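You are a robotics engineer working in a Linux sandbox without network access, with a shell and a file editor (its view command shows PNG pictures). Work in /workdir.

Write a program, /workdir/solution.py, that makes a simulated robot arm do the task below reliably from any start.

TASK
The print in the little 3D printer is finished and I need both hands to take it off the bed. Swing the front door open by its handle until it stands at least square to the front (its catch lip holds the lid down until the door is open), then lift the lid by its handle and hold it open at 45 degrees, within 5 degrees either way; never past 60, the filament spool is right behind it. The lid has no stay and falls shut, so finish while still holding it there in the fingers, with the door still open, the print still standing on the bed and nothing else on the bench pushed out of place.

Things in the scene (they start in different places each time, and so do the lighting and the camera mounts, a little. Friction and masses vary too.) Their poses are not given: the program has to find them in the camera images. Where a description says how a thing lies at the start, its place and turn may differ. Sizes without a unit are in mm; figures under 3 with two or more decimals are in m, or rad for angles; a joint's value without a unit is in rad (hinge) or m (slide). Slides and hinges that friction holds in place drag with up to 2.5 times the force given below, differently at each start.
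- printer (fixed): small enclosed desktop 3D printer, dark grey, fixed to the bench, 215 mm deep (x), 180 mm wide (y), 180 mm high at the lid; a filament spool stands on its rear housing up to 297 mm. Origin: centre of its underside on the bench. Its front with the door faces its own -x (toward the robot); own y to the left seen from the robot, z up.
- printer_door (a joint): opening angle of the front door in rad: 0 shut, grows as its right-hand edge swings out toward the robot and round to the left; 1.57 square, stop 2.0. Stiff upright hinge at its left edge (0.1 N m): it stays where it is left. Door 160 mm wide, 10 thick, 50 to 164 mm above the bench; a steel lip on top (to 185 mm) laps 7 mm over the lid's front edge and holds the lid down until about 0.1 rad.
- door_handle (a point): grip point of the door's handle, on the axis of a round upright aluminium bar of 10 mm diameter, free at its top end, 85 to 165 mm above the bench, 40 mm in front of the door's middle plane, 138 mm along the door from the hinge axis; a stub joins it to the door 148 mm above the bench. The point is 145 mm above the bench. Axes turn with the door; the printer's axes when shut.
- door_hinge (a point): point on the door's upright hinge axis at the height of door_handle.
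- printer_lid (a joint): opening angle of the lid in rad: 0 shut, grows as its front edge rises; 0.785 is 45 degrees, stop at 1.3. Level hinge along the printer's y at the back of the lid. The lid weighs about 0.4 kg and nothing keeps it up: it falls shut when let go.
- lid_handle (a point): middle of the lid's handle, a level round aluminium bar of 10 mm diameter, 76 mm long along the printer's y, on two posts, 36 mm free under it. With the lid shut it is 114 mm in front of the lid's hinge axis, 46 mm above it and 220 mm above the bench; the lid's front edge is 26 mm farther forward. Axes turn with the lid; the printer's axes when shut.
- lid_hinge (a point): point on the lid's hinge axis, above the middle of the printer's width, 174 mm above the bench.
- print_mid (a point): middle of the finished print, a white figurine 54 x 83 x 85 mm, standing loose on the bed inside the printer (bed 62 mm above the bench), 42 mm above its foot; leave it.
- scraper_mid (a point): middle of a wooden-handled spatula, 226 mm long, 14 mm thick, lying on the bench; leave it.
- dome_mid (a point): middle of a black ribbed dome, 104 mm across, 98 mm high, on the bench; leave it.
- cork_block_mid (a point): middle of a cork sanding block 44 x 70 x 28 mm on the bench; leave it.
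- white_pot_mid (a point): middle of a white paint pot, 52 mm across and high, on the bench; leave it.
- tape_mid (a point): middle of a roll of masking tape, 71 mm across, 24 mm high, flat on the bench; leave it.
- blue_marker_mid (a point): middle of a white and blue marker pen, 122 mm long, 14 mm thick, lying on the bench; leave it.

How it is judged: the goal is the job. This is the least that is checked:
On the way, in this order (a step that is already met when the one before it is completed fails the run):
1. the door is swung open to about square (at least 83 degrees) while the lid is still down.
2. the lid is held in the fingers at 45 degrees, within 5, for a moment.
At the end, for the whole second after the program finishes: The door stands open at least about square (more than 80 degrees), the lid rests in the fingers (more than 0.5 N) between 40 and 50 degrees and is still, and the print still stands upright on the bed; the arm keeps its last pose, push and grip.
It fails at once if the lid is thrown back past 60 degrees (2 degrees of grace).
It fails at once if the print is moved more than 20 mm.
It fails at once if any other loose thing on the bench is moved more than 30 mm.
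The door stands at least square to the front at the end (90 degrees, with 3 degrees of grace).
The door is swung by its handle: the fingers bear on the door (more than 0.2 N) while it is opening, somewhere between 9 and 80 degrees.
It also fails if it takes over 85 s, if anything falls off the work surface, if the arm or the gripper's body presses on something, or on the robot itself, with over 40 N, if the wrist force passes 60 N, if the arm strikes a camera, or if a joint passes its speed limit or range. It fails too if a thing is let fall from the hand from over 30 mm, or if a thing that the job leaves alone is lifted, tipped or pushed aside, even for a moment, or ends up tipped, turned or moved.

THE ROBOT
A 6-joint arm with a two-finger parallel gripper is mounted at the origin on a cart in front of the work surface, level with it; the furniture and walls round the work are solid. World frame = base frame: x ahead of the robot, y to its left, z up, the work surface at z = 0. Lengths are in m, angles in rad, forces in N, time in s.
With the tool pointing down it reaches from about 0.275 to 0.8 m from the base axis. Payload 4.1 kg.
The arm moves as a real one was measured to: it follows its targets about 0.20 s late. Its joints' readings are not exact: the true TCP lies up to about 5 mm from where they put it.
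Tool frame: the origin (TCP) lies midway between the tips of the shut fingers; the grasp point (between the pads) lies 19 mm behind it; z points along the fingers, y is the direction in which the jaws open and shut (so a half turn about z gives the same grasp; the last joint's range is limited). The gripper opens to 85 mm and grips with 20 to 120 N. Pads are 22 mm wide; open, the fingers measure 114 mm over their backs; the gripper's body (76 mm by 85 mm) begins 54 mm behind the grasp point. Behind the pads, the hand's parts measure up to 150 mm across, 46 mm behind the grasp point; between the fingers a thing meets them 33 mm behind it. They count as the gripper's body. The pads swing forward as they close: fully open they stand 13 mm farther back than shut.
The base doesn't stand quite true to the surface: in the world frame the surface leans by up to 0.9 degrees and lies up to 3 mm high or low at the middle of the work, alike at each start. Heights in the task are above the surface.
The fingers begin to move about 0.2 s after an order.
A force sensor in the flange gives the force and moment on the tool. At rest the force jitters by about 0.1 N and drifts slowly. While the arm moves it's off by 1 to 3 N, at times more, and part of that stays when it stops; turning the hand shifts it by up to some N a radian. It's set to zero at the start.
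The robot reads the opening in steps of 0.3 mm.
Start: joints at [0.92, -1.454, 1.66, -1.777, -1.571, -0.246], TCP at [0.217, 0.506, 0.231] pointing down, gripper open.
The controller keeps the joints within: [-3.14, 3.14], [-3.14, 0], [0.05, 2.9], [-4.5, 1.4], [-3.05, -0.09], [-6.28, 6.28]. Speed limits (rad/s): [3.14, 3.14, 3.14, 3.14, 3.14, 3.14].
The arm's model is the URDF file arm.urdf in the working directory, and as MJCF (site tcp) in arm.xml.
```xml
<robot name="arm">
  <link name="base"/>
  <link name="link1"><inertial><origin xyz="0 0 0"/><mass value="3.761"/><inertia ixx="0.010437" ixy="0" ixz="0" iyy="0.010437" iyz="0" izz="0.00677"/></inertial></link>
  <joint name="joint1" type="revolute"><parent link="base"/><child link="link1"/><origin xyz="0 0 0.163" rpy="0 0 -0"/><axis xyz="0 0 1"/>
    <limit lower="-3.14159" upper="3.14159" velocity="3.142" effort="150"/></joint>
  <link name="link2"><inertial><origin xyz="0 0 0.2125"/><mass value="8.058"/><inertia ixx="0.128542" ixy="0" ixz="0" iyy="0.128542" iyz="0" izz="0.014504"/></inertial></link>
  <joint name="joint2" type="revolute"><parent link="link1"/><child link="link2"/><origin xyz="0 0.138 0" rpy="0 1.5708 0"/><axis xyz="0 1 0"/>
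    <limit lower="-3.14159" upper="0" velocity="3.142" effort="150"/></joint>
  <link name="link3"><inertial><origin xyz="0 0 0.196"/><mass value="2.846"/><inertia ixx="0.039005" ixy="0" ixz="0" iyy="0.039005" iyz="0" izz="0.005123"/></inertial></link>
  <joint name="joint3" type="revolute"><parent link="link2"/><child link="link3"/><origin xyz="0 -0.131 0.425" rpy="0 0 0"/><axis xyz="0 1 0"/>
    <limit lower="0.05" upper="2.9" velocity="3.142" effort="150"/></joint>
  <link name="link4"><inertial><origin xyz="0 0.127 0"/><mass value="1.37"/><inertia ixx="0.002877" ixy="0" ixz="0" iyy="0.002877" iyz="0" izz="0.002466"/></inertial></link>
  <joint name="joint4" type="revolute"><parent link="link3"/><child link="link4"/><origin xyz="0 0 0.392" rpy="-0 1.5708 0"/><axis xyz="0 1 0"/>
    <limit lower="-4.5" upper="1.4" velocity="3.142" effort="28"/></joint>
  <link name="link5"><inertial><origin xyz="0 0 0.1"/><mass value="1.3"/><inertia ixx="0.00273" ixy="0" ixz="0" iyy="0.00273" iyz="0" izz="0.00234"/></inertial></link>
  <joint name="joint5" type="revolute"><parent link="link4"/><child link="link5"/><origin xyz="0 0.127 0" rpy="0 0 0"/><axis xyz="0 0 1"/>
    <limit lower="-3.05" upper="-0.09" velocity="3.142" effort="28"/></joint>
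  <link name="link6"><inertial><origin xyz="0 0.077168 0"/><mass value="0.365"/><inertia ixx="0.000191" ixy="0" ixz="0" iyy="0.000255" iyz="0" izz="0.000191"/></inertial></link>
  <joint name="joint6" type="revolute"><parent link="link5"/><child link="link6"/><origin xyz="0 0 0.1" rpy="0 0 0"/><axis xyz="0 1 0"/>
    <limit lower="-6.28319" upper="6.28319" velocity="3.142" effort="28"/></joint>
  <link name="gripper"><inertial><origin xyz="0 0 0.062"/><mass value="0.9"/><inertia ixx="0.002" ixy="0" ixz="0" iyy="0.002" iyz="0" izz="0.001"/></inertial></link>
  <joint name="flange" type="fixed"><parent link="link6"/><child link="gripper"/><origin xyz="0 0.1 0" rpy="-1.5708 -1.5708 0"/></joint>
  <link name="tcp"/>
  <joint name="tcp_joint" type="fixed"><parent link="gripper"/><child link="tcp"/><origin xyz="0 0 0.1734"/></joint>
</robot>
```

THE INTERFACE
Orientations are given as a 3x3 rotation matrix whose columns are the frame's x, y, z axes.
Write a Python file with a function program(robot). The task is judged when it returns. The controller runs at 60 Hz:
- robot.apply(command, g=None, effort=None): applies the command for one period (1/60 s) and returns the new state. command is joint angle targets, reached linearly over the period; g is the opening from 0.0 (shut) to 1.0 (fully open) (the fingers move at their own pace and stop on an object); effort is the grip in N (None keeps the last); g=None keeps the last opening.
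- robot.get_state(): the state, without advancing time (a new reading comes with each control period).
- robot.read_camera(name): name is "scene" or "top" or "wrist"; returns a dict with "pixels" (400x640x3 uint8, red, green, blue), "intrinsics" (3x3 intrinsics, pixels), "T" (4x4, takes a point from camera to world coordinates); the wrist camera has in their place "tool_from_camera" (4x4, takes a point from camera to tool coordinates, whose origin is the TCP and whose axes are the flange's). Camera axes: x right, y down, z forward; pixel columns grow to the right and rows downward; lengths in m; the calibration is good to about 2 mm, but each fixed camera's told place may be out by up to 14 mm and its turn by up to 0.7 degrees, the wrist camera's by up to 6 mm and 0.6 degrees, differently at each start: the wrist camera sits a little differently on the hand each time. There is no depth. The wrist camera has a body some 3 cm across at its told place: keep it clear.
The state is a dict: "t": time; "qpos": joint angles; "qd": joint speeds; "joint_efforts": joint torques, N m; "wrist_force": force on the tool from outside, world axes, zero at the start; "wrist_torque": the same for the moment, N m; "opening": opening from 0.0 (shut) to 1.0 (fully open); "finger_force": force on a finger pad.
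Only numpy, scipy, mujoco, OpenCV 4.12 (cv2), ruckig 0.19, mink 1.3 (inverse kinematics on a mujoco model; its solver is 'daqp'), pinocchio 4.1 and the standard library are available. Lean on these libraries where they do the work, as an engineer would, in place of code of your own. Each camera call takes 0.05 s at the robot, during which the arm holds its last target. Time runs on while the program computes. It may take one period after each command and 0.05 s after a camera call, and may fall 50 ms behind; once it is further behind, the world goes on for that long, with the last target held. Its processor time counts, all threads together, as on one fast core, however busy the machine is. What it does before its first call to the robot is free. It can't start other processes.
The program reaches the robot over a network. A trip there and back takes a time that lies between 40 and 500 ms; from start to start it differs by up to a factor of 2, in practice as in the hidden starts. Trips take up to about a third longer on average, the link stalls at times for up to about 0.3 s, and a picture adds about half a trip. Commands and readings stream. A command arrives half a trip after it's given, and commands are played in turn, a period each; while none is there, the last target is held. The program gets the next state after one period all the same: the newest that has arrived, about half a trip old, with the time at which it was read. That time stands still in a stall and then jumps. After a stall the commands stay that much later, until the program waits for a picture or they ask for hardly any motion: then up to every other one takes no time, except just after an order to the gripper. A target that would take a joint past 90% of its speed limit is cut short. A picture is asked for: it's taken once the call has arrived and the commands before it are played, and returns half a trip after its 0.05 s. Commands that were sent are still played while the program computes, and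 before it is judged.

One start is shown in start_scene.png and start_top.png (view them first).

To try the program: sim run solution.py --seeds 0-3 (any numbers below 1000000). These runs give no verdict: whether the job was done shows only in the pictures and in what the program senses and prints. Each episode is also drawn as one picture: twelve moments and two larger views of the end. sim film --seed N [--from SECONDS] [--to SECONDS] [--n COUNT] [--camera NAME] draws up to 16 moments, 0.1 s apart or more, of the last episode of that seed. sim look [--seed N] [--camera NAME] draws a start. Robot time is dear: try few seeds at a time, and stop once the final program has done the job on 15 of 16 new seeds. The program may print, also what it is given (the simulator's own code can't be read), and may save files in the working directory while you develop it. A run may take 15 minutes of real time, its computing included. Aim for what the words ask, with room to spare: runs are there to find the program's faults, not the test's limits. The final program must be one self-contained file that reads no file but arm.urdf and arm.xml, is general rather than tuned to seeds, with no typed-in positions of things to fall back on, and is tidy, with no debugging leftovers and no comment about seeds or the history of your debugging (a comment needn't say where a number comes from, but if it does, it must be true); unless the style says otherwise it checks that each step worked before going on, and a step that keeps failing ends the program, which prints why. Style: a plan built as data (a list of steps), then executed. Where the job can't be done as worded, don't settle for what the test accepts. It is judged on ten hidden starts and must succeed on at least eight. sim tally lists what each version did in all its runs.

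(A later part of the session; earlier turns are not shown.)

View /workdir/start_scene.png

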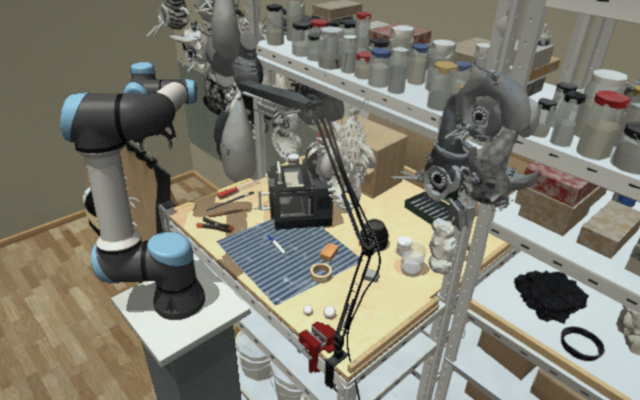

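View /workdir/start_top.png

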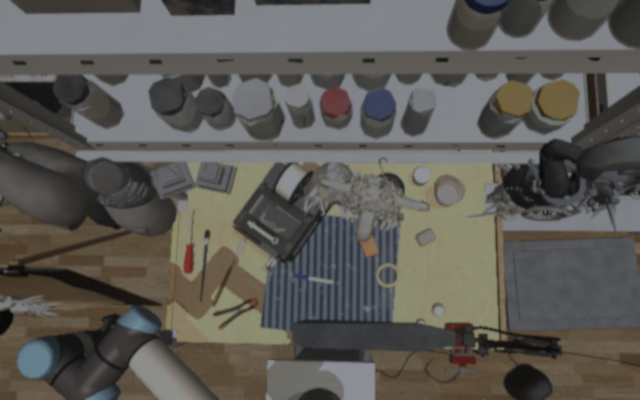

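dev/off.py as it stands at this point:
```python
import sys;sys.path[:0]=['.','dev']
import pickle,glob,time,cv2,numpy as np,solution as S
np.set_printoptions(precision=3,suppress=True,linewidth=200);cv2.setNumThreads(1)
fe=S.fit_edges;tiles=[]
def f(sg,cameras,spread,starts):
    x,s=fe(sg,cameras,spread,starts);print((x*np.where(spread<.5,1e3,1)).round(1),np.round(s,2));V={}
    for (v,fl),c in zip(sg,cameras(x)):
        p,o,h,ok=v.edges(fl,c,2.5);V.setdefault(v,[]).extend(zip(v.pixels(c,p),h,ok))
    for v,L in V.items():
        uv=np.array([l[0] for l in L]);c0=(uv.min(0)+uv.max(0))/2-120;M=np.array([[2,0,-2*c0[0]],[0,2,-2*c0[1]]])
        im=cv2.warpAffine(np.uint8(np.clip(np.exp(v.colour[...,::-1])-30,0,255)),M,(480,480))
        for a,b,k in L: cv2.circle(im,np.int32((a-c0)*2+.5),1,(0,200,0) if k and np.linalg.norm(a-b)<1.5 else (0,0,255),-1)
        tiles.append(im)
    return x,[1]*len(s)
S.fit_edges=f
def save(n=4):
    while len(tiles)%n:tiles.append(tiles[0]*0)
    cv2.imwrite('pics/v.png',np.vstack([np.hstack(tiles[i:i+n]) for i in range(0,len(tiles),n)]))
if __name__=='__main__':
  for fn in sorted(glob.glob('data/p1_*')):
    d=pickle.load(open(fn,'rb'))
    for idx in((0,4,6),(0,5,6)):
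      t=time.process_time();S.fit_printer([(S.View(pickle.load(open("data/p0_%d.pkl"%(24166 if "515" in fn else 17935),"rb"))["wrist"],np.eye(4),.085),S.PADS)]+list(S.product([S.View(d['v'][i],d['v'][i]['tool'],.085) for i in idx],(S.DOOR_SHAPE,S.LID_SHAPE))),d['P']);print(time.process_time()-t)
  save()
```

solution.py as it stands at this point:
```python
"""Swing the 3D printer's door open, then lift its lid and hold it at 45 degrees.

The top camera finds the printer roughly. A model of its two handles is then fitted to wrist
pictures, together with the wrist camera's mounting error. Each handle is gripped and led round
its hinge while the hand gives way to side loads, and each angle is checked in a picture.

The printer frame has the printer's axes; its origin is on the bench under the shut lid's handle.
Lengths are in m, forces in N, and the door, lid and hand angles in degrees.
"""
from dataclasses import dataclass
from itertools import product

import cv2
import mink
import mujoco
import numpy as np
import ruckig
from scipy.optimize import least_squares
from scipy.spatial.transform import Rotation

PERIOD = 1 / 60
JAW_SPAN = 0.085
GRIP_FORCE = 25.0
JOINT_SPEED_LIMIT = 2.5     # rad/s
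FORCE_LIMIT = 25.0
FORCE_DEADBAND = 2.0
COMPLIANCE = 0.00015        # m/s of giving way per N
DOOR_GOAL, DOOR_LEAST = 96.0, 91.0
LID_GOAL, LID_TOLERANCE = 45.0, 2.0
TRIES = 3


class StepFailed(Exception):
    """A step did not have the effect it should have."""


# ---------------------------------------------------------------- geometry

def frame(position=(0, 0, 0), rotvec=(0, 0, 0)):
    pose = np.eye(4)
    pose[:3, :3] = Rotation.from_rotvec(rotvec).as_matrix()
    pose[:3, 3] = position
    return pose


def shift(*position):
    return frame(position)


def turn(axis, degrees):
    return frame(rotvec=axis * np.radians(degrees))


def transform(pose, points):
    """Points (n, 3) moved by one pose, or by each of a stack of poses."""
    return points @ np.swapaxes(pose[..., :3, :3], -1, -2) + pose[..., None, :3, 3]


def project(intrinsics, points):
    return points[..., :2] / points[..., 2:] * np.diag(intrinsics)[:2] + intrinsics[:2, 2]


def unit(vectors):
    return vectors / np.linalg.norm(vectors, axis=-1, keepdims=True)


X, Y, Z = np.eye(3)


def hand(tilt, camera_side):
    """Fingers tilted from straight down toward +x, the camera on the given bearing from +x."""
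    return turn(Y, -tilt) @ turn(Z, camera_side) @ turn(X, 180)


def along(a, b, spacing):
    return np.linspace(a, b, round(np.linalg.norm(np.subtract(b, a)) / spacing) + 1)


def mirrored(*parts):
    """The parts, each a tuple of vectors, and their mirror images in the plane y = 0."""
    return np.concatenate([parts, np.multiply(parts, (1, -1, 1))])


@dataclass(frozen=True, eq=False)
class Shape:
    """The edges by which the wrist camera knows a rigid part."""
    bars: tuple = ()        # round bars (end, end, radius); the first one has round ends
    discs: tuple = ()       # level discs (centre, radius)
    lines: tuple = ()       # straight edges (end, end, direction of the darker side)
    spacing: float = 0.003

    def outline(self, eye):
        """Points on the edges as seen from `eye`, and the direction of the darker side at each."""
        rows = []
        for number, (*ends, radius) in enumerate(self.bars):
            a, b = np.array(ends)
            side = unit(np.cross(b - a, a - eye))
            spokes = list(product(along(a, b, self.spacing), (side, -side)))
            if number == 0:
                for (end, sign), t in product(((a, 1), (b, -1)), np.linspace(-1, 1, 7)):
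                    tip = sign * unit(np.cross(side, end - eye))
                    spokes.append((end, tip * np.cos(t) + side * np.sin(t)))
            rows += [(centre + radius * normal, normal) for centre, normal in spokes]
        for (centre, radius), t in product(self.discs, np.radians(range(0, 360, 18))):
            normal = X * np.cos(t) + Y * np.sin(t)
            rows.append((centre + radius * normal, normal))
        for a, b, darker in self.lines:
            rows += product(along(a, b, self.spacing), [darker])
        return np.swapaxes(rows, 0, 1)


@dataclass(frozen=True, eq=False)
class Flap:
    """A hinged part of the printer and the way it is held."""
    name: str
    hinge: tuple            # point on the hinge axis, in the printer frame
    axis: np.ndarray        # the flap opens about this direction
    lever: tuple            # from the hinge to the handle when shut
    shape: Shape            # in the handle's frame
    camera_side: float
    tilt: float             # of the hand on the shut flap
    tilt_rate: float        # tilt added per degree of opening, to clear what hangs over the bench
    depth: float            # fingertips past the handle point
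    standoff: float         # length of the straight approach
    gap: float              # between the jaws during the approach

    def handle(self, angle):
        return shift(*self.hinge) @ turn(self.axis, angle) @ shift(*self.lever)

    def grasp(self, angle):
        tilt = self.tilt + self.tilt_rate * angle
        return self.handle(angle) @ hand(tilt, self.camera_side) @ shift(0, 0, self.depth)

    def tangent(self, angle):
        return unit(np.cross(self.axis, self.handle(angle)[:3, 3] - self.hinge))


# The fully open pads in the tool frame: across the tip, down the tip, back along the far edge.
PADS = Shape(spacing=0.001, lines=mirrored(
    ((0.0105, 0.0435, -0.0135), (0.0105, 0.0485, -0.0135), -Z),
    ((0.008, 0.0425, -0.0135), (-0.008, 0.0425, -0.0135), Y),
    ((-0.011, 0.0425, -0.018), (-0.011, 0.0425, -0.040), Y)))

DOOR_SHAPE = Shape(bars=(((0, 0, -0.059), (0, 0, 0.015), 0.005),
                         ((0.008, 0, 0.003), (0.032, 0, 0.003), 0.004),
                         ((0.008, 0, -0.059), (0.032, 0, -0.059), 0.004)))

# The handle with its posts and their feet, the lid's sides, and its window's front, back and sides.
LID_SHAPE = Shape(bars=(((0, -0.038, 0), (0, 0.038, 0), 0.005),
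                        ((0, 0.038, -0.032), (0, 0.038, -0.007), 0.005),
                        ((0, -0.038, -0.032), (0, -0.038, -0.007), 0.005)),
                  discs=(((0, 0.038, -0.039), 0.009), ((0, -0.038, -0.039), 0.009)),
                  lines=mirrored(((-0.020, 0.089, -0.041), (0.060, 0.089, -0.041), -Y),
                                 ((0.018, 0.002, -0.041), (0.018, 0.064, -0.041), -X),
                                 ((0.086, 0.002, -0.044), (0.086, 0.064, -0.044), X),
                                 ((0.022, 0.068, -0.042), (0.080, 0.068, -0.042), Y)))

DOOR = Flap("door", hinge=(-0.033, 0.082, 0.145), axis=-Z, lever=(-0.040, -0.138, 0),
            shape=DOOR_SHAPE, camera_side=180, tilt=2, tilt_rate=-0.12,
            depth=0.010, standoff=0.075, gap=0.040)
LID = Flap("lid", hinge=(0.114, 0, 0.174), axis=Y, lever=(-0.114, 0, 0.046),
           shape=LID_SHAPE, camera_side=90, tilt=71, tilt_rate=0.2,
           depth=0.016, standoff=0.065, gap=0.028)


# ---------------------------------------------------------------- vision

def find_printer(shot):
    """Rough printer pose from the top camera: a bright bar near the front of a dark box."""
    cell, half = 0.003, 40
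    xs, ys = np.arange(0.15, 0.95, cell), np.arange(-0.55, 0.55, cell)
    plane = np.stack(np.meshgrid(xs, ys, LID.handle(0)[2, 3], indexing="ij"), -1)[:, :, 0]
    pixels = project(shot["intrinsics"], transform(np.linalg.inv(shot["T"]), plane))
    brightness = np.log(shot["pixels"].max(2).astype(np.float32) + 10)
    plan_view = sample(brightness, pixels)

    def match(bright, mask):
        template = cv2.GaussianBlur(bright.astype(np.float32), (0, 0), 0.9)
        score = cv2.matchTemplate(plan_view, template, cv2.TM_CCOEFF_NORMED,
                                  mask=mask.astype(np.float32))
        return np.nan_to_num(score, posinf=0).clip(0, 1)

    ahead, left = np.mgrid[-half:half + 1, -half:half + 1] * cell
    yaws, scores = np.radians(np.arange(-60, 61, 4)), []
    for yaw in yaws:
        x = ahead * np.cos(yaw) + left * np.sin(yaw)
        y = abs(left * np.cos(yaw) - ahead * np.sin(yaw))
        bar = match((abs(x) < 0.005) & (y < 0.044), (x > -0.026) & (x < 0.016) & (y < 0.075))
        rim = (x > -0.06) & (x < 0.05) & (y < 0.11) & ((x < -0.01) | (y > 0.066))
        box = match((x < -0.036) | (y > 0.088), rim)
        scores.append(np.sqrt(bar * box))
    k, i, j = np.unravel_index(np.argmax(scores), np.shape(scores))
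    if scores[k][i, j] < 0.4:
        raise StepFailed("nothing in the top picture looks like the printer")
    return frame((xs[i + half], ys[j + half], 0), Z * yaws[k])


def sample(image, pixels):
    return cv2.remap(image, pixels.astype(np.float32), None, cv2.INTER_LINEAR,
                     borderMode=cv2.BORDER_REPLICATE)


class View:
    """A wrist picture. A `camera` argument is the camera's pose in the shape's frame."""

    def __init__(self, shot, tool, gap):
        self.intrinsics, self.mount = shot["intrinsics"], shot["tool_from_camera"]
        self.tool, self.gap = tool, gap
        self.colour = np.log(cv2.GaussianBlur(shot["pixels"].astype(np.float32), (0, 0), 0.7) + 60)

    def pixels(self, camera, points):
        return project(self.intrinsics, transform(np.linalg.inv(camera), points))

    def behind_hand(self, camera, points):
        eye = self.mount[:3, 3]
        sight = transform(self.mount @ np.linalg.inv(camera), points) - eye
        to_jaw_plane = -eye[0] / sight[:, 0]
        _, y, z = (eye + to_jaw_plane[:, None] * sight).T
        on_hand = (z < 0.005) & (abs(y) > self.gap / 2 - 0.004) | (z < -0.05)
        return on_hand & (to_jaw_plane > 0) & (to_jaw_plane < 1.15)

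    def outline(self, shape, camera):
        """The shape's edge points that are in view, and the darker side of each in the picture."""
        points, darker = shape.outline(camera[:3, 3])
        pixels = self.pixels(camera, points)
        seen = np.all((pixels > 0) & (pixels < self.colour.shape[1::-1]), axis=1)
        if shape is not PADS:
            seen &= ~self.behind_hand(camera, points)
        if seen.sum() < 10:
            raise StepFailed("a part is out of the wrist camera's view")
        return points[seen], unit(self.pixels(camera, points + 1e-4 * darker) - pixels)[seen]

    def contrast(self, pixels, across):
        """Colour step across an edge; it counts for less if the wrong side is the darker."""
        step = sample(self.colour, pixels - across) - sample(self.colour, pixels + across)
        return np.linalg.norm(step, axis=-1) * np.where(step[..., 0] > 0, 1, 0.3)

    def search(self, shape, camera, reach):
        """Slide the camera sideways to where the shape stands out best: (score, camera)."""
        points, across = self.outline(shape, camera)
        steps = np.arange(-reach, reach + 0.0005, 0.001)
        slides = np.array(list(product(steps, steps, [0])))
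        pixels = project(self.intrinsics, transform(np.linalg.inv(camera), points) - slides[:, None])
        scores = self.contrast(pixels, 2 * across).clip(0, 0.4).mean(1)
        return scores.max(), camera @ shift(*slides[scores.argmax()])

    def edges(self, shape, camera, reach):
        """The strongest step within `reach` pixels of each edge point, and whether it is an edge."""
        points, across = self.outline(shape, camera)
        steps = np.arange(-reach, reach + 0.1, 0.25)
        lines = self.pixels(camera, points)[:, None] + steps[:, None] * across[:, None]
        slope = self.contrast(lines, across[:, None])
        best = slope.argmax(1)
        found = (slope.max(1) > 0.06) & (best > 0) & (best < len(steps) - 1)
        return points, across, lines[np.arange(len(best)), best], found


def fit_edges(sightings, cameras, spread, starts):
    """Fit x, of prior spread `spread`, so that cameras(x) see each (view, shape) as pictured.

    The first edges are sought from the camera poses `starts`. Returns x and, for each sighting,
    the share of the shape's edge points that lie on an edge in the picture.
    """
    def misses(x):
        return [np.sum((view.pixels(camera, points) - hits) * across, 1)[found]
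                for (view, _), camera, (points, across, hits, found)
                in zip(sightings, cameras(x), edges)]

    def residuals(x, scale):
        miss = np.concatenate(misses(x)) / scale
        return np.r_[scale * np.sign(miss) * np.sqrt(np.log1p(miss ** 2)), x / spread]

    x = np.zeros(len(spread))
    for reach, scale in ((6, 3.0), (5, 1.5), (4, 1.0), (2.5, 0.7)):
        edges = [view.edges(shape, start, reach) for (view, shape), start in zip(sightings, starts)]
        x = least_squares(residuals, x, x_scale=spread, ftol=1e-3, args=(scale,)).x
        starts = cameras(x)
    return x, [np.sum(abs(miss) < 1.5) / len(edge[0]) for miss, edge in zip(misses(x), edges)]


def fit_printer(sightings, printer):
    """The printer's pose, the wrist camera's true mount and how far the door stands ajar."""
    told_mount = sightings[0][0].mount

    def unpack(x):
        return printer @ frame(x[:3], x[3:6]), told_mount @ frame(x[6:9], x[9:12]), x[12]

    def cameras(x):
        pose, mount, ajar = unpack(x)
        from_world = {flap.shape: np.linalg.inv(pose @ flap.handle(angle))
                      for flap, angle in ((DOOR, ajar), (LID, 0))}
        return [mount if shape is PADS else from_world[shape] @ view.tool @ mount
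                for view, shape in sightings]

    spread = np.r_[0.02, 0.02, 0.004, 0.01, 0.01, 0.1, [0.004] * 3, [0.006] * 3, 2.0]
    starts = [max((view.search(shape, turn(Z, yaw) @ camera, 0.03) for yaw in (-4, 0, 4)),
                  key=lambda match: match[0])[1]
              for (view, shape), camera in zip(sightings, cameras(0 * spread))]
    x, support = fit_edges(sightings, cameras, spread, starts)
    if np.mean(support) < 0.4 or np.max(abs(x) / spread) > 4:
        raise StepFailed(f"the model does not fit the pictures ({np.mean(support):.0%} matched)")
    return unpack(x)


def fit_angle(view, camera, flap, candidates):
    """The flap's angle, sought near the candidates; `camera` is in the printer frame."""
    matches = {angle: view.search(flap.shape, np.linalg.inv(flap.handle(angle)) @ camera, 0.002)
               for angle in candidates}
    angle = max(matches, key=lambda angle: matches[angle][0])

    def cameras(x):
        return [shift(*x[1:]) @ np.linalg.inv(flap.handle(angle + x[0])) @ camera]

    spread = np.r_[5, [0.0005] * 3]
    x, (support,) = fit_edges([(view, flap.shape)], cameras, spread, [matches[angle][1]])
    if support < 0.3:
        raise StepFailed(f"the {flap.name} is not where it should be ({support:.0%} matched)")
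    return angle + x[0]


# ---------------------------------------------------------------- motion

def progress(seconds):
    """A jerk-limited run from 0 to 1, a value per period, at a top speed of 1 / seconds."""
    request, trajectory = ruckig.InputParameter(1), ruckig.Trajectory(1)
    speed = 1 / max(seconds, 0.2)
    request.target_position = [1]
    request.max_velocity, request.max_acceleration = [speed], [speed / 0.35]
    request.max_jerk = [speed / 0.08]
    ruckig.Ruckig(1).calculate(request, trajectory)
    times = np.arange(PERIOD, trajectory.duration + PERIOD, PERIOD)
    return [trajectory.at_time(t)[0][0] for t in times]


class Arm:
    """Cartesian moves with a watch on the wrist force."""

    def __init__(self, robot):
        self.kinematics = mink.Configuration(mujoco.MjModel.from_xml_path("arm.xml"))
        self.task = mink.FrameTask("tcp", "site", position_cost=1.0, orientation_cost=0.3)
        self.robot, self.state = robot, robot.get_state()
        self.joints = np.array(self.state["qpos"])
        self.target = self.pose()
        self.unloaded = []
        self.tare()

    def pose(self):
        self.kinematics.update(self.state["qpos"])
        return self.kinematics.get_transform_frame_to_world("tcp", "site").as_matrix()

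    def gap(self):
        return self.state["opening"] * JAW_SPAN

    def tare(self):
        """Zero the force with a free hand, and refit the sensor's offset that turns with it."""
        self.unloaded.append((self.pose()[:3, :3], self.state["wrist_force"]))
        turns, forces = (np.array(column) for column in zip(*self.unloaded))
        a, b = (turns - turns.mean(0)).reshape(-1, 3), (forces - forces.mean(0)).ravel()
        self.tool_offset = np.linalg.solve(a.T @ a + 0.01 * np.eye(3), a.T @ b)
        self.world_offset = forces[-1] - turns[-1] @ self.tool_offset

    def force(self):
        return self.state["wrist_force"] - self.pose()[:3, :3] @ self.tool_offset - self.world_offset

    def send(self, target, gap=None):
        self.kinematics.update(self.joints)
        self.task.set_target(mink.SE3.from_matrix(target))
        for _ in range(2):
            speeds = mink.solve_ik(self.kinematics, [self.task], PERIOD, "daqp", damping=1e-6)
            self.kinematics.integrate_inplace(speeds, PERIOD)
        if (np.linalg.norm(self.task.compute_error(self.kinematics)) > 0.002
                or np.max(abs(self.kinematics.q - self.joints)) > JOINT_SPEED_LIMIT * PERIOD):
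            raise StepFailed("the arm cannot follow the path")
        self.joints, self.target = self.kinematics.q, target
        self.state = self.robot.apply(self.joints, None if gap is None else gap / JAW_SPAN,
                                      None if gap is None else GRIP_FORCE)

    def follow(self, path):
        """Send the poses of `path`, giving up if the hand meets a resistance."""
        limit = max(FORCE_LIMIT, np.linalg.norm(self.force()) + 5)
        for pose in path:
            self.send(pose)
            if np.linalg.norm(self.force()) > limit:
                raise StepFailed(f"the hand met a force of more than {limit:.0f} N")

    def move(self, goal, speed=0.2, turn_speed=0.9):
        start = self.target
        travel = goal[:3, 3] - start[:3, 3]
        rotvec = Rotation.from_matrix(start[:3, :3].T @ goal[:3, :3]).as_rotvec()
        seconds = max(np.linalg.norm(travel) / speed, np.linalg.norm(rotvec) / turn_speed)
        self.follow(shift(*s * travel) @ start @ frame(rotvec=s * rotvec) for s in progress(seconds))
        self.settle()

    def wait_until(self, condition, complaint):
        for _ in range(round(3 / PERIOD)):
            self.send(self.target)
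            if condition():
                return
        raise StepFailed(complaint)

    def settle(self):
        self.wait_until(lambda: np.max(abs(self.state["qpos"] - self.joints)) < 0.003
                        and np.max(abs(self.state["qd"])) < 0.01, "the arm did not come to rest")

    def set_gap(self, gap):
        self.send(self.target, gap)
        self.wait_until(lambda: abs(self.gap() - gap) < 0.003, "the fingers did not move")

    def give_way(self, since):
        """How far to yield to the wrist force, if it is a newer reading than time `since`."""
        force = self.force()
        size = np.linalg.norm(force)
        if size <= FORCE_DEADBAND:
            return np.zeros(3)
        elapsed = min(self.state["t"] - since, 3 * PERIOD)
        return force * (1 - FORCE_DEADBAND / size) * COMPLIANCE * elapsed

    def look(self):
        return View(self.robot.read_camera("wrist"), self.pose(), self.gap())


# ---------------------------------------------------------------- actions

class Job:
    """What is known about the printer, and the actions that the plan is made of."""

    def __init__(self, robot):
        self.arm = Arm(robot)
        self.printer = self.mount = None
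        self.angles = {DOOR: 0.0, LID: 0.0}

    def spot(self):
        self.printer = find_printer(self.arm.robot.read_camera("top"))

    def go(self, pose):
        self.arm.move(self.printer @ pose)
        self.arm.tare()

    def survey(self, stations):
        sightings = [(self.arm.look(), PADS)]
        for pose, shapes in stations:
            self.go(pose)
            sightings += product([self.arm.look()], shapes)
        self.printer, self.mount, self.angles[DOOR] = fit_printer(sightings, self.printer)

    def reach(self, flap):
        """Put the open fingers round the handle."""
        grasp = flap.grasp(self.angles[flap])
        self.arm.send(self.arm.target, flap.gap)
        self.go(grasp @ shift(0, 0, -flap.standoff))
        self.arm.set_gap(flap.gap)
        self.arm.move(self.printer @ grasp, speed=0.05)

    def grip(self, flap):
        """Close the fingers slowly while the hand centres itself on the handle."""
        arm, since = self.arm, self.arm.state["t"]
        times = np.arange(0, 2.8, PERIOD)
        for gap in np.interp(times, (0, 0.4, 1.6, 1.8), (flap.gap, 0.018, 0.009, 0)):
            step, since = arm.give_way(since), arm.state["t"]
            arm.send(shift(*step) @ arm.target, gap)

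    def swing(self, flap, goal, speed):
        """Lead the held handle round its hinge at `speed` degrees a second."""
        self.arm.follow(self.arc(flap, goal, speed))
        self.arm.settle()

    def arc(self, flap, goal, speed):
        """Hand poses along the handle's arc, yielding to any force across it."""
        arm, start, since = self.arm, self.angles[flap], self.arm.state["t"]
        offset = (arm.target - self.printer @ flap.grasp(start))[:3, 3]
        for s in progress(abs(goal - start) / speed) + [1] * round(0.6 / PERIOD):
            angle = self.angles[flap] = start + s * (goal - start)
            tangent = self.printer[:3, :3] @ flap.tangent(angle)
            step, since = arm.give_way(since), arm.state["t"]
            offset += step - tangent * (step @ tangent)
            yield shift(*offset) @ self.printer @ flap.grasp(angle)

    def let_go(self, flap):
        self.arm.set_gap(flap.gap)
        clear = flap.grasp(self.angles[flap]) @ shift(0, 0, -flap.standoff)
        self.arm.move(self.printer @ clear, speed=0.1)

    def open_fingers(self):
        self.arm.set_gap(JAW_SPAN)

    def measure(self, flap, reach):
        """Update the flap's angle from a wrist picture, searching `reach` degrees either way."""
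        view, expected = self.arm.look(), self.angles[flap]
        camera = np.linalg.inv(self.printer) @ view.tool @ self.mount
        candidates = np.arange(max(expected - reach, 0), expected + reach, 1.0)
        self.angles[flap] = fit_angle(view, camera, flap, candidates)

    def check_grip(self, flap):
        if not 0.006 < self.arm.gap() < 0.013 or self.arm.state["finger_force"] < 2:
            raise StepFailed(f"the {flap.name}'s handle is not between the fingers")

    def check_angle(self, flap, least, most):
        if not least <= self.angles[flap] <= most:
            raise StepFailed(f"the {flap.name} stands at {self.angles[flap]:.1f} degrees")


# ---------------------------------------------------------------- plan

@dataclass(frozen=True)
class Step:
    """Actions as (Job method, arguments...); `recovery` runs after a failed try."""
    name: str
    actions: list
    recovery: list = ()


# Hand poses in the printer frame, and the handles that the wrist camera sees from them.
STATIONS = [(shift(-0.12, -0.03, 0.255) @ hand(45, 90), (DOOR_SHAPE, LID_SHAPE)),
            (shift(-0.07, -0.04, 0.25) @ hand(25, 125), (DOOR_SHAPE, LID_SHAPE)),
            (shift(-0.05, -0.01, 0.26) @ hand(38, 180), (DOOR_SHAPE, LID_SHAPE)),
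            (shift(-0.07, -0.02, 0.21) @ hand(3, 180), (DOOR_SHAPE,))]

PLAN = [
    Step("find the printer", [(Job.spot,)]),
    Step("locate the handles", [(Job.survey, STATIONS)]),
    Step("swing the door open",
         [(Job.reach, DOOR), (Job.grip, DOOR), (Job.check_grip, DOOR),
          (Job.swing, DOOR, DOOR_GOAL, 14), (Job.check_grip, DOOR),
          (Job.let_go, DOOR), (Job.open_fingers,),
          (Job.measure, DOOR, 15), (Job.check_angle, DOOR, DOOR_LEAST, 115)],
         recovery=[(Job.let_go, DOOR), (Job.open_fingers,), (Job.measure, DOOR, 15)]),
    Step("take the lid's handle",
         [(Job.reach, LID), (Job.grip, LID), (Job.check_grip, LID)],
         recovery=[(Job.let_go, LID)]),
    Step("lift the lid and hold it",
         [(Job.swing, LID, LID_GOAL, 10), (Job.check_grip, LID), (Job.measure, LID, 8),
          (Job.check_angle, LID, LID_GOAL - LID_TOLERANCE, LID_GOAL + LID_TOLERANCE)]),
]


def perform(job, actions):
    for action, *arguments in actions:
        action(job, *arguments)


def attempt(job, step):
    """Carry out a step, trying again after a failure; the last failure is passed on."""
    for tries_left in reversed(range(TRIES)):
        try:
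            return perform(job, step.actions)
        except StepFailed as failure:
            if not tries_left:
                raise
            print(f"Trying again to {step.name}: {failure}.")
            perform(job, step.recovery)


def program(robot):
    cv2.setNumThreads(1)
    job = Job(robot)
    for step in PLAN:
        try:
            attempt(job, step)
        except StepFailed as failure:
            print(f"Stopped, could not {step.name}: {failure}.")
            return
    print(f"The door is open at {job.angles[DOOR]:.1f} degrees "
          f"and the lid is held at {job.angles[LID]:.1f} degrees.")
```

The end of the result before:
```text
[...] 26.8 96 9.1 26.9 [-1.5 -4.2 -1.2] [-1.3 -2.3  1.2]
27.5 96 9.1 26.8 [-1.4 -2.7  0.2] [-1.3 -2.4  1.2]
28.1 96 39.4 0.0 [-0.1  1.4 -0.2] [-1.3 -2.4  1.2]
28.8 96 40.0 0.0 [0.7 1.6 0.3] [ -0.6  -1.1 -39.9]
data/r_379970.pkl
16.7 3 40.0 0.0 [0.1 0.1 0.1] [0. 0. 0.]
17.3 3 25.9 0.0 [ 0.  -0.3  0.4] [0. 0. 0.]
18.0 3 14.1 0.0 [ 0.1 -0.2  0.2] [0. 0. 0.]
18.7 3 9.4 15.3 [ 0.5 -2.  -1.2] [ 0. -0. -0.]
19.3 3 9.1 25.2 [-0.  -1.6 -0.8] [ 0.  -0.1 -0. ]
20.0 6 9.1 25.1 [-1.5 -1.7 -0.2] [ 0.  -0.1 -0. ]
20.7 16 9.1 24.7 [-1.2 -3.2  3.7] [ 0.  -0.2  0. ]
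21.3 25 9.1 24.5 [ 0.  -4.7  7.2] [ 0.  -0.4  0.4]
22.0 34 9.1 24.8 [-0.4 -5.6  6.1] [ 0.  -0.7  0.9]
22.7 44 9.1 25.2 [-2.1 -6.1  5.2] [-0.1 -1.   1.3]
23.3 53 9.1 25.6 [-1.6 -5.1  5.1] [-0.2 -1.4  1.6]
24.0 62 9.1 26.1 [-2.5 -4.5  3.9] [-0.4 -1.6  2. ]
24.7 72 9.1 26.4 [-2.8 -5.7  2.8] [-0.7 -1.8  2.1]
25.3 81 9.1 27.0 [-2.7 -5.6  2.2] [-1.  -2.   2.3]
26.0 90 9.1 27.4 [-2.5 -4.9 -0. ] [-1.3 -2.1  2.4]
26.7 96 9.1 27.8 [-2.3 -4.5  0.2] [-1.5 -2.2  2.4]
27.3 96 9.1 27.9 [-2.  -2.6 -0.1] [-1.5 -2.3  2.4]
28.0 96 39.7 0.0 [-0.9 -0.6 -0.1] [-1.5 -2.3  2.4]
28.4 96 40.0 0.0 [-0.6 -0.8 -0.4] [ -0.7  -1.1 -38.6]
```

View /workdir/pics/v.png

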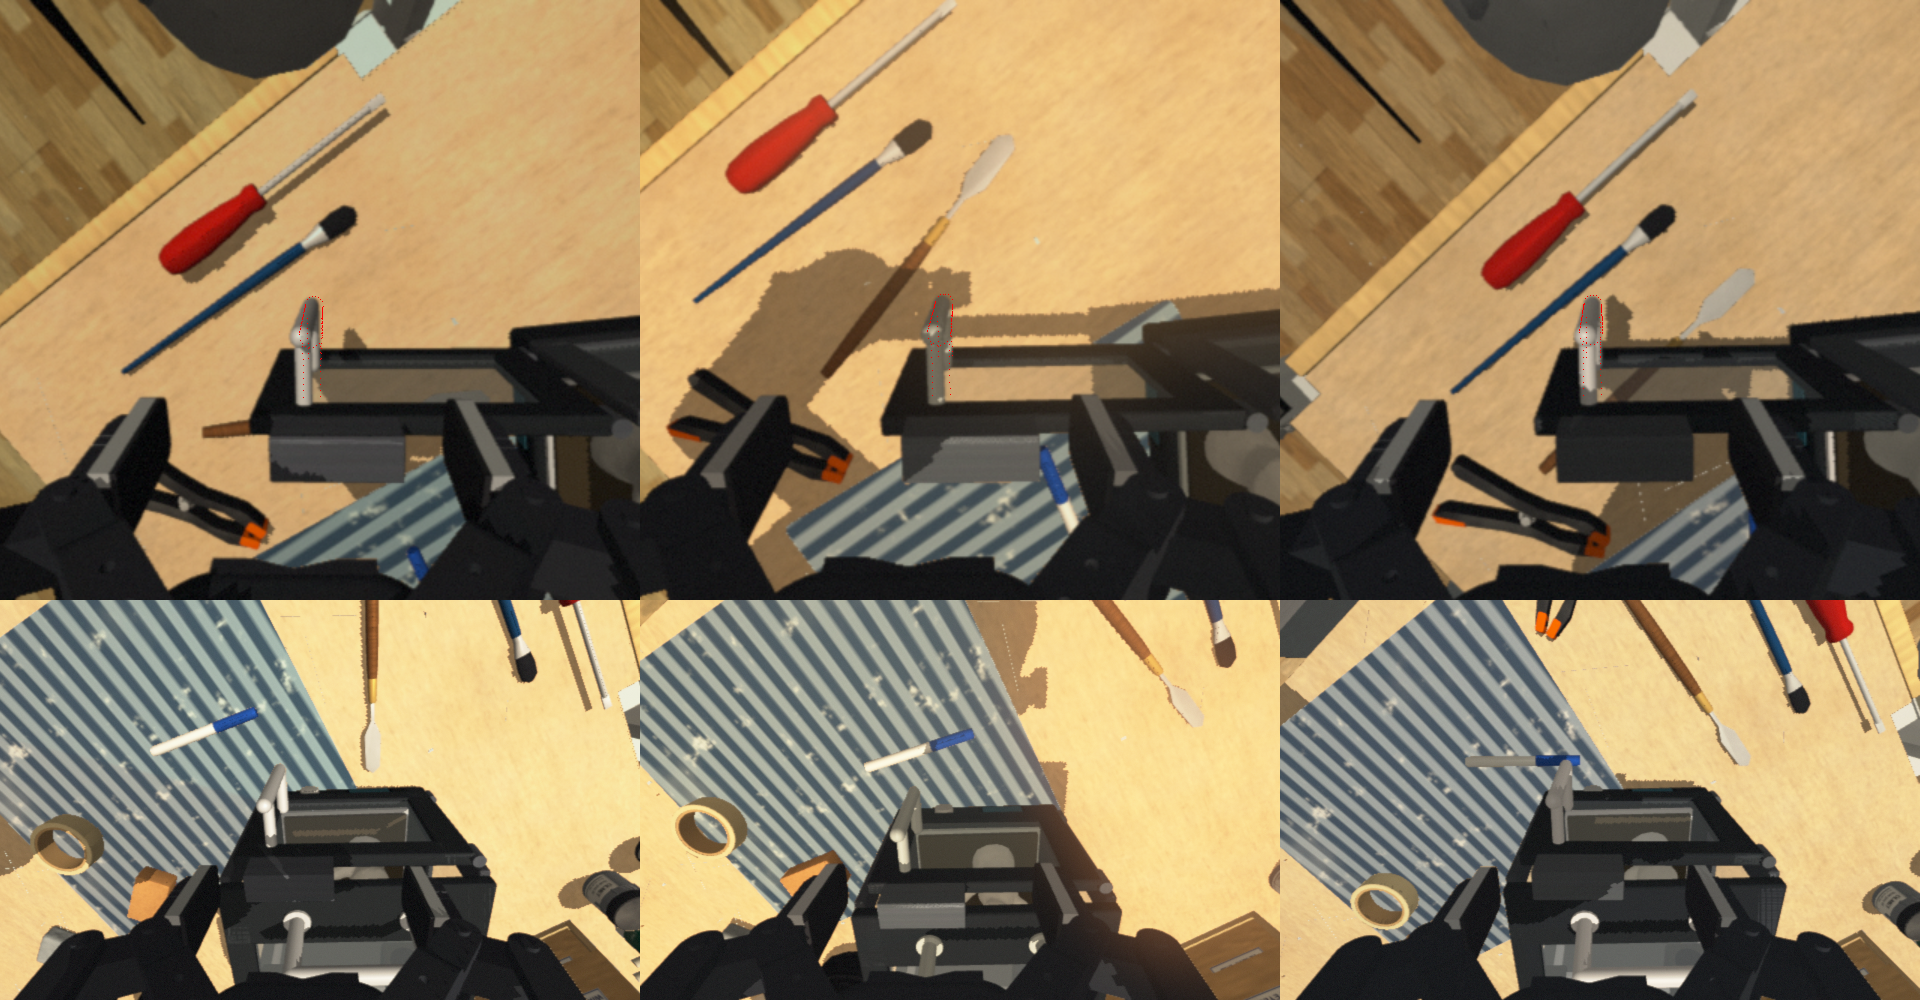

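```bash
cd /workdir; mkdir -p data/old; mv data/r_* data/old/; cat > dev/cal.py <<'E'
import sys;sys.path[:0]=['.','dev']
import pickle,glob,cv2,numpy as np,solution as S,clear as C,mujoco
from solution import X,Y,Z,Shape,mirrored,frame,shift,turn
from scipy.optimize import least_squares
np.set_printoptions(precision=1,suppress=True,linewidth=200)
G=dict(ptx=(10.5,2),pz=(-16,3),py=(42.7,.3),pbx=(-11,1),zb=(-59,3),zt=(15,3),zs=(3,.3),zl=(-59,3),rs=(4,1),fz=(-39.5,1),fr=(9.3,1),ly=(89,2),wf=(18,3),wb=(86,3),wy=(68,2),hx=(-33,3),hy=(82,3),
 dbz=(-95,2),dfy=(-22,2),dbx=(45,2),lipx=(54,2),dwz=(2,3),f=(0,8),k1=(0,30),cx=(0,2),cy=(0,2))
if len(sys.argv)>1:
    for k in('f','k1','cx','cy'):G[k]=(0,1e-3)
g0=np.array([v[0] for v in G.values()])/1e3;gs=np.array([v[1] for v in G.values()])/1e3
S.along=lambda a,b,sp:np.linspace(a,b,N.setdefault((key[0],len(seq)),round(np.linalg.norm(np.subtract(b,a))/sp)+1)+(seq.append(0) or 0))
N={};key=[0];seq=[]
def shapes(g):
    g=type('g',(),dict(zip(G,g)))
    bars=(((0,0,g.zb),(0,0,g.zt),.005),((.008,0,g.zs),(.032,0,g.zs),g.rs),((.008,0,g.zl),(.032,0,g.zl),g.rs))
    return g,dict(pads=Shape(spacing=.001,lines=mirrored(((g.ptx,.0435,g.pz),(g.ptx,.0485,g.pz),-Z),((.008,g.py,g.pz),(-.008,g.py,g.pz),Y),((g.pbx,g.py,-.021),(g.pbx,g.py,-.04),Y))),
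    door=Shape(bars=bars),open=Shape(bars=bars,lines=(((.035,.01,g.dbz),(.035,.12,g.dbz),Z),((.035,g.dfy,-.085),(.035,g.dfy,.01),Y),((g.dbx,.045,.019),(g.dbx,.07,.019),-X),((g.lipx,-.01,.04),(g.lipx,.038,.04),-X),((.035,.015,g.dwz),(.035,.07,g.dwz),Z))),
    lid=Shape(bars=S.LID_SHAPE.bars,discs=(((0,.038,g.fz),g.fr),((0,-.038,g.fz),g.fr)),lines=mirrored(((-.02,g.ly,-.041),(.06,g.ly,-.041),-Y),((g.wf,.002,-.041),(g.wf,.064,-.041),-X),((g.wb,.002,-.044),(g.wb,.064,-.044),X),((.022,g.wy,-.042),(.08,g.wy,-.042),Y))))
D=[]
for r,p in(('379970','515'),('369861','533'),('363114',None)):
    d=pickle.load(open(f'data/old/r_{r}.pkl','rb'));V=[S.View(*s[1:]) for s in d['shots'][1:7]]
    sg=[(V[0],'pads')]+[(v,k) for v in V[1:4] for k in('door','lid')]+[(V[4],'door'),(V[5],'open')]
    if p:
        e=pickle.load(open(f'data/p1_{p}.pkl','rb'))['v'];W=[S.View(c,c['tool'],.085) for c in e];sg+=[(W[i],'lid') for i in(0,1,3,4,5,6)]+[(W[i],'door') for i in(0,4,5,6)]
    for v,_ in sg:
        C.ik(v.tool[:3,3],v.tool[:3,:3]);J=np.zeros((6,6));mujoco.mj_jacSite(C.m,C.d,J[:3],J[3:],0);R=v.tool[:3,:3].T;v.J=np.vstack([R@J[:3],R@J[3:]])[:,1:5]
    m=np.linalg.inv(V[0].mount)@d['mount'];P=d['printer'];P0=frame((*P[:2,3],0),Z*np.arctan2(P[1,0],P[0,0]));dp=np.linalg.inv(P0)@P;rv=lambda m:np.r_[m[:3,3],S.Rotation.from_matrix(m[:3,:3]).as_rotvec()]
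    D.append((P0,sg,np.r_[rv(dp),rv(m),2,96,0,0,0,0]))
ss=np.r_[.02,.02,.004,.01,.01,.1,[.003]*3,[.005]*3,2,2,[.003]*4];s0=np.r_[np.zeros(13),96,np.zeros(4)]
x=np.r_[g0,np.ravel([d[2] for d in D])];x0=np.r_[g0,np.tile(s0,3)];sig=np.r_[gs,np.tile(ss,3)]
def each(x):
    g,sh=shapes(x[:len(G)])
    for (P,sg,_),y in zip(D,x[len(G):].reshape(3,-1)):
        P=P@frame(y[:3],y[3:6]);M=sg[0][0].mount@frame(y[6:9],y[9:12]);H=dict(lid=S.LID.handle(0),**{k:shift(g.hx,g.hy,.145)@turn(-Z,a)@shift(-.04,-.138,0) for k,a in(('door',y[12]),('open',y[13]))})
        for v,k in sg:
            cam=M if k=='pads' else np.linalg.inv(P@H[k])@v.tool@frame(*(v.J@y[14:]).reshape(2,3))@M
            key[0]=k;seq.clear();p,n=sh[k].outline(cam[:3,3])
            def pr(p):
                q=S.transform(np.linalg.inv(cam),p);q/=q[:,2:];q[:,:2]*=1+g.f+g.k1*(q[:,:2]**2).sum(1)[:,None];return S.project(v.intrinsics,q)+(g.cx*1e3,g.cy*1e3)
            yield v,k,cam,p,n,pr
for reach,sc in((5,2),(4,1),(3,.7),(2.5,.6)):
    E=[]
    for v,k,cam,p,n,pr in each(x):
        uv=pr(p);a=S.unit(pr(p+1e-4*n)-uv);st=np.arange(-reach,reach+.1,.25);L=uv[:,None]+st[:,None]*a[:,None];s=v.contrast(L,a[:,None]);b=s.argmax(1)
        ok=(s.max(1)>.06)&(b>0)&(b<len(st)-1)&np.all((uv>2)&(uv<(638,398)),1)&((k=='pads')|~v.behind_hand(cam,p));E.append((a,L[np.arange(len(b)),b],ok))
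    def f(x):
        m=np.concatenate([((pr(p)-h)*a).sum(1)[ok] for (v,k,cam,p,n,pr),(a,h,ok) in zip(each(x),E)])/sc
        return np.r_[.6*sc*np.sign(m)*np.sqrt(np.log1p(m*m)),(x-x0)/sig]
    r=least_squares(f,x,x_scale=sig,max_nfev=6);x=r.x
print(np.median(abs(r.fun))/.6,{k:round(float(v*1e3),1) for k,v in zip(G,x)});print(x[len(G):].reshape(3,-1)*np.where(ss<.5,1e3,1))
E
export OMP_NUM_THREADS=1; python dev/cal.py > /tmp/a & python dev/cal.py fix > /tmp/b; wait; cat /tmp/a /tmp/b
```

```text
0.2793793293782361 {'ptx': 8.9, 'pz': -13.4, 'py': 42.8, 'pbx': -10.7, 'zb': -60.5, 'zt': 15.2, 'zs': 3.2, 'zl': -62.3, 'rs': 4.3, 'fz': -39.9, 'fr': 9.6, 'ly': 87.7, 'wf': 18.8, 'wb': 83.4, 'wy': 68.2, 'hx': -33.2, 'hy': 82.0, 'dbz': -92.5, 'dfy': -22.8, 'dbx': 43.8, 'lipx': 54.2, 'dwz': 3.2, 'f': 1.5, 'k1': -1.9, 'cx': -0.3, 'cy': 1.2}
[[ 0.7 -1.2  1.9  7.1  8.9 -8.2 -1.1 -3.6  0.2 -1.5  1.2 12.5  1.7 94.9  0.4 -0.4  0.8 -0.4]
 [ 0.4 -0.7  1.3  6.   7.5 -5.7  5.5 -3.3  0.  -3.6 -3.9 10.4  0.8 95.1  1.1 -1.8  1.  -1.6]
 [ 1.6 -1.4  1.9  7.7  9.2  2.4  0.7 -4.2 -2.  -2.7 -7.   0.8  0.9 95.6  0.8 -1.3  0.5 -1.7]]
0.2826259149394099 {'ptx': 9.0, 'pz': -13.1, 'py': 42.8, 'pbx': -10.8, 'zb': -60.5, 'zt': 15.2, 'zs': 3.2, 'zl': -62.1, 'rs': 4.3, 'fz': -39.9, 'fr': 9.6, 'ly': 87.7, 'wf': 18.8, 'wb': 83.3, 'wy': 68.2, 'hx': -33.3, 'hy': 82.0, 'dbz': -92.5, 'dfy': -22.8, 'dbx': 43.7, 'lipx': 54.0, 'dwz': 2.9, 'f': 0.0, 'k1': 0.0, 'cx': -0.0, 'cy': 0.0}
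[[ 0.8 -1.3  1.9  6.6  8.7 -8.7 -1.  -3.9  0.7  1.   1.9 12.4  1.7 94.9  0.7 -0.5  0.7 -0.4]
 [ 0.6 -0.7  1.3  5.9  6.8 -5.5  5.5 -3.5  0.5 -1.  -3.  10.   0.8 95.   0.9 -1.7  0.8 -1.4]
 [ 1.6 -1.3  1.8  7.7  8.6  2.2  0.7 -4.6 -1.5 -0.5 -6.2  0.7  0.9 95.5  0.8 -1.2  0.5 -1.4]]
```

```bash
cd /workdir; python - <<'E'
s=open('solution.py').read()
def rep(a,b):
    global s
    assert s.count(a)==1,a
    s=s.replace(a,b)
def between(a,b,new):
    global s
    i=s.index(a);j=s.index(b,i);s=s[:i]+new+s[j:]
between("PADS = Shape(",'DOOR = Flap(','''PADS = Shape(spacing=0.001, lines=mirrored(
    ((0.009, 0.0435, -0.013), (0.009, 0.0485, -0.013), -Z),
    ((0.008, 0.0428, -0.013), (-0.008, 0.0428, -0.013), Y),
    ((-0.011, 0.0428, -0.021), (-0.011, 0.0428, -0.040), Y)))

DOOR_HANDLE = Shape(bars=(((0, 0, -0.060), (0, 0, 0.015), 0.005),
                          ((0.008, 0, 0.003), (0.032, 0, 0.003), 0.0042),
                          ((0.008, 0, -0.061), (0.032, 0, -0.061), 0.0042)))

# The open door stands out against the bench: its bottom, free edge, top, lip and window top.
DOOR_SHAPE = Shape(bars=DOOR_HANDLE.bars, spacing=0.002,
                   lines=(((0.035, 0.010, -0.093), (0.035, 0.120, -0.093), Z),
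                          ((0.035, -0.0225, -0.085), (0.035, -0.0225, 0.010), Y),
                          ((0.044, 0.045, 0.019), (0.044, 0.070, 0.019), -X),
                          ((0.054, -0.010, 0.040), (0.054, 0.038, 0.040), -X),
                          ((0.035, 0.015, 0.003), (0.035, 0.070, 0.003), Z)))

# The handle with its posts and their feet, the lid's sides, and its window's front, back and sides.
LID_SHAPE = Shape(bars=(((0, -0.038, 0), (0, 0.038, 0), 0.005),
                        ((0, 0.038, -0.032), (0, 0.038, -0.007), 0.005),
                        ((0, -0.038, -0.032), (0, -0.038, -0.007), 0.005)),
                  discs=(((0, 0.038, -0.040), 0.0095), ((0, -0.038, -0.040), 0.0095)),
                  lines=mirrored(((-0.020, 0.0877, -0.041), (0.060, 0.0877, -0.041), -Y),
                                 ((0.0188, 0.002, -0.041), (0.0188, 0.064, -0.041), -X),
                                 ((0.0833, 0.002, -0.044), (0.0833, 0.064, -0.044), X),
                                 ((0.022, 0.0682, -0.042), (0.080, 0.0682, -0.042), Y)))

''')
s=s.replace("(DOOR_SHAPE, LID_SHAPE)","(DOOR_HANDLE, LID_SHAPE)").replace("(DOOR_SHAPE,)","(DOOR_HANDLE,)")
rep("if support < 0.3:","if support < 0.4:")
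between("    def follow(self, path)","    def wait_until",'''    def follow(self, path, limit=FORCE_LIMIT):
        """Send the poses of `path`, giving up if the force grows by more than `limit`."""
        before = np.linalg.norm(self.force())
        for pose in path:
            self.send(pose)
            if np.linalg.norm(self.force()) > before + limit:
                raise StepFailed(f"the hand met a resistance of more than {limit:.0f} N")

    def line(self, goal, speed):
        start = self.target
        travel = goal[:3, 3] - start[:3, 3]
        rotvec = Rotation.from_matrix(start[:3, :3].T @ goal[:3, :3]).as_rotvec()
        seconds = max(np.linalg.norm(travel) / speed, np.linalg.norm(rotvec) / TURN_SPEED)
        return (shift(*s * travel) @ start @ frame(rotvec=s * rotvec) for s in progress(seconds))

    def move(self, goal, speed=0.2, limit=FORCE_LIMIT):
        """Go straight to `goal`, or back to the start if something is in the way."""
        start = self.target
        try:
            self.follow(self.line(goal, speed), limit)
        except StepFailed:
            self.follow(self.line(start, 0.1), np.inf)
            raise
        finally:
            self.settle()

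''')
rep("FORCE_LIMIT = 25.0\n","TURN_SPEED = 0.9            # rad/s\nFORCE_LIMIT = 22.0\n")
rep("COMPLIANCE = 0.00015  ","COMPLIANCE = 0.0002   ")
rep("speed=0.05)","speed=0.018, limit=6)")
rep("depth=0.010, standoff=0.075","depth=0.010, standoff=0.075")
open('solution.py','w').write(s)
E
cat > dev/re.py.tmp <<'E'
import sys;sys.path[:0]=['.','dev']
from off import *
for fn in sys.argv[2:]:
    d=pickle.load(open(fn,'rb'));V=[S.View(*s[1:]) for s in d['shots'][1:]];print(fn);n=len(tiles)
    P,M,a=S.fit_printer([(V[0],S.PADS)]+[(v,s) for v,(_,sh) in zip(V[1:],S.STATIONS) for s in sh],d['rough'])
    if sys.argv[1]=='end': del tiles[n:]
    for v in V[5:]:
        fl,c=(S.DOOR,np.arange(70,114.)) if v.gap>.05 else (S.LID,np.arange(30,60.))
        print(fl.name,S.fit_angle(v,np.linalg.inv(P)@v.tool@M,fl,c))
save()
E
mv dev/re.py.tmp dev/replay.py; sed -i 's/)-30,0,255/)-60,0,255/' dev/off.py; python dev/replay.py end data/old/r_*;  cat solution.py dev/wrap.py > dev/run.py; sim run dev/run.py --seeds 1-2
```

```text
data/old/r_363114.pkl
seed 1: stopped at 11.85 s: the program stopped with an error, or used up its computing time (11.85 s, 0.61 s of it while the program computed)
  peaks (forces smoothed over 0.04 s; joint_speed as a share of its limit): {'wrist_N': 0.51, 'joint_speed': 0.3}
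  printed:
    Traceback (most recent call last):
      File "/workdir/dev/run.py", line 605, in program
        try: _prog(_R(robot))
             ~~~~~^^^^^^^^^^^
      File "/workdir/dev/run.py", line 577, in program
        attempt(job, step)
        ~~~~~~~^^^^^^^^^^^
      File "/workdir/dev/run.py", line 564, in attempt
        return perform(job, step.actions)
      File "/workdir/dev/run.py", line 598, in perform
        _log['marks'].append((job.arm.state['t'],a.__name__,len(_log['states']))); a(job,*b)
                                                                                   ~^^^^^^^^
      File "/workdir/dev/run.py", line 463, in survey
        self.printer, self.mount, self.angles[DOOR] = fit_printer(sightings, self.printer)
                                                      ~~~~~~~~~~~^^^^^^^^^^^^^^^^^^^^^^^^^
      File "/workdir/dev/run.py", line 307, in fit_printer
        for (view, shape), camera in zip(sightings, cameras(0 * spread))]
                                                    ~~~~~~~^^^^^^^^^^^^
      File "/workdir/dev/run.py", line 301, in cameras
        return [mount if shape is PADS else from_world[shape] @ view.tool @ mount
                                            ~~~~~~~~~~^^^^^^^
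    KeyError: Shape(bars=(((0, 0, -0.06), (0, 0, 0.015), 0.005), ((0.008, 0, 0.003), (0.032, 0, 0.003), 0.0042), ((0.008, 0, -0.061), (0.032, 0, -0.061), 0.0042)), discs=(), lines=(), spacing=0.003)
    369861 [0.534 0.065 0.   ] -32.0 survey@0:5N gap 85.1 pad 0.0 F [0. 0. 0.]
seed 2: stopped at 12.95 s: the program stopped with an error, or used up its computing time (12.95 s, 0.57 s of it while the program computed)
  peaks (forces smoothed over 0.04 s; joint_speed as a share of its limit): {'wrist_N': 0.5, 'joint_speed': 0.3}
  printed:
    Traceback (most recent call last):
      File "/workdir/dev/run.py", line 605, in program
        try: _prog(_R(robot))
             ~~~~~^^^^^^^^^^^
      File "/workdir/dev/run.py", line 577, in program
        attempt(job, step)
        ~~~~~~~^^^^^^^^^^^
      File "/workdir/dev/run.py", line 564, in attempt
        return perform(job, step.actions)
      File "/workdir/dev/run.py", line 598, in perform
        _log['marks'].append((job.arm.state['t'],a.__name__,len(_log['states']))); a(job,*b)
                                                                                   ~^^^^^^^^
      File "/workdir/dev/run.py", line 463, in survey
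        self.printer, self.mount, self.angles[DOOR] = fit_printer(sightings, self.printer)
                                                      ~~~~~~~~~~~^^^^^^^^^^^^^^^^^^^^^^^^^
      File "/workdir/dev/run.py", line 307, in fit_printer
        for (view, shape), camera in zip(sightings, cameras(0 * spread))]
                                                    ~~~~~~~^^^^^^^^^^^^
      File "/workdir/dev/run.py", line 301, in cameras
        return [mount if shape is PADS else from_world[shape] @ view.tool @ mount
                                            ~~~~~~~~~~^^^^^^^
    KeyError: Shape(bars=(((0, 0, -0.06), (0, 0, 0.015), 0.005), ((0.008, 0, 0.003), (0.032, 0, 0.003), 0.0042), ((0.008, 0, -0.061), (0.032, 0, -0.061), 0.0042)), discs=(), lines=(), spacing=0.003)
    363114 [0.558 0.122 0.   ] -32.0 survey@0:3N gap 85.1 pad 0.0 F [0. 0. 0.]
seed 1 drawn, picture: /workdir/pics/film_10_1.png
seed 2 drawn, picture: /workdir/pics/film_10_2.png
2 run
Traceback (most recent call last):
  File "/workdir/dev/replay.py", line 5, in <module>
    P,M,a=S.fit_printer([(V[0],S.PADS)]+[(v,s) for v,(_,sh) in zip(V[1:],S.STATIONS) for s in sh],d['rough'])
          ~~~~~~~~~~~~~^^^^^^^^^^^^^^^^^^^^^^^^^^^^^^^^^^^^^^^^^^^^^^^^^^^^^^^^^^^^^^^^^^^^^^^^^^^^^^^^^^^^^^
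  File "/workdir/solution.py", line 307, in fit_printer
    for (view, shape), camera in zip(sightings, cameras(0 * spread))]
                                                ~~~~~~~^^^^^^^^^^^^
  File "/workdir/solution.py", line 301, in cameras
    return [mount if shape is PADS else from_world[shape] @ view.tool @ mount
                                        ~~~~~~~~~~^^^^^^^
KeyError: Shape(bars=(((0, 0, -0.06), (0, 0, 0.015), 0.005), ((0.008, 0, 0.003), (0.032, 0, 0.003), 0.0042), ((0.008, 0, -0.061), (0.032, 0, -0.061), 0.0042)), discs=(), lines=(), spacing=0.003)
```

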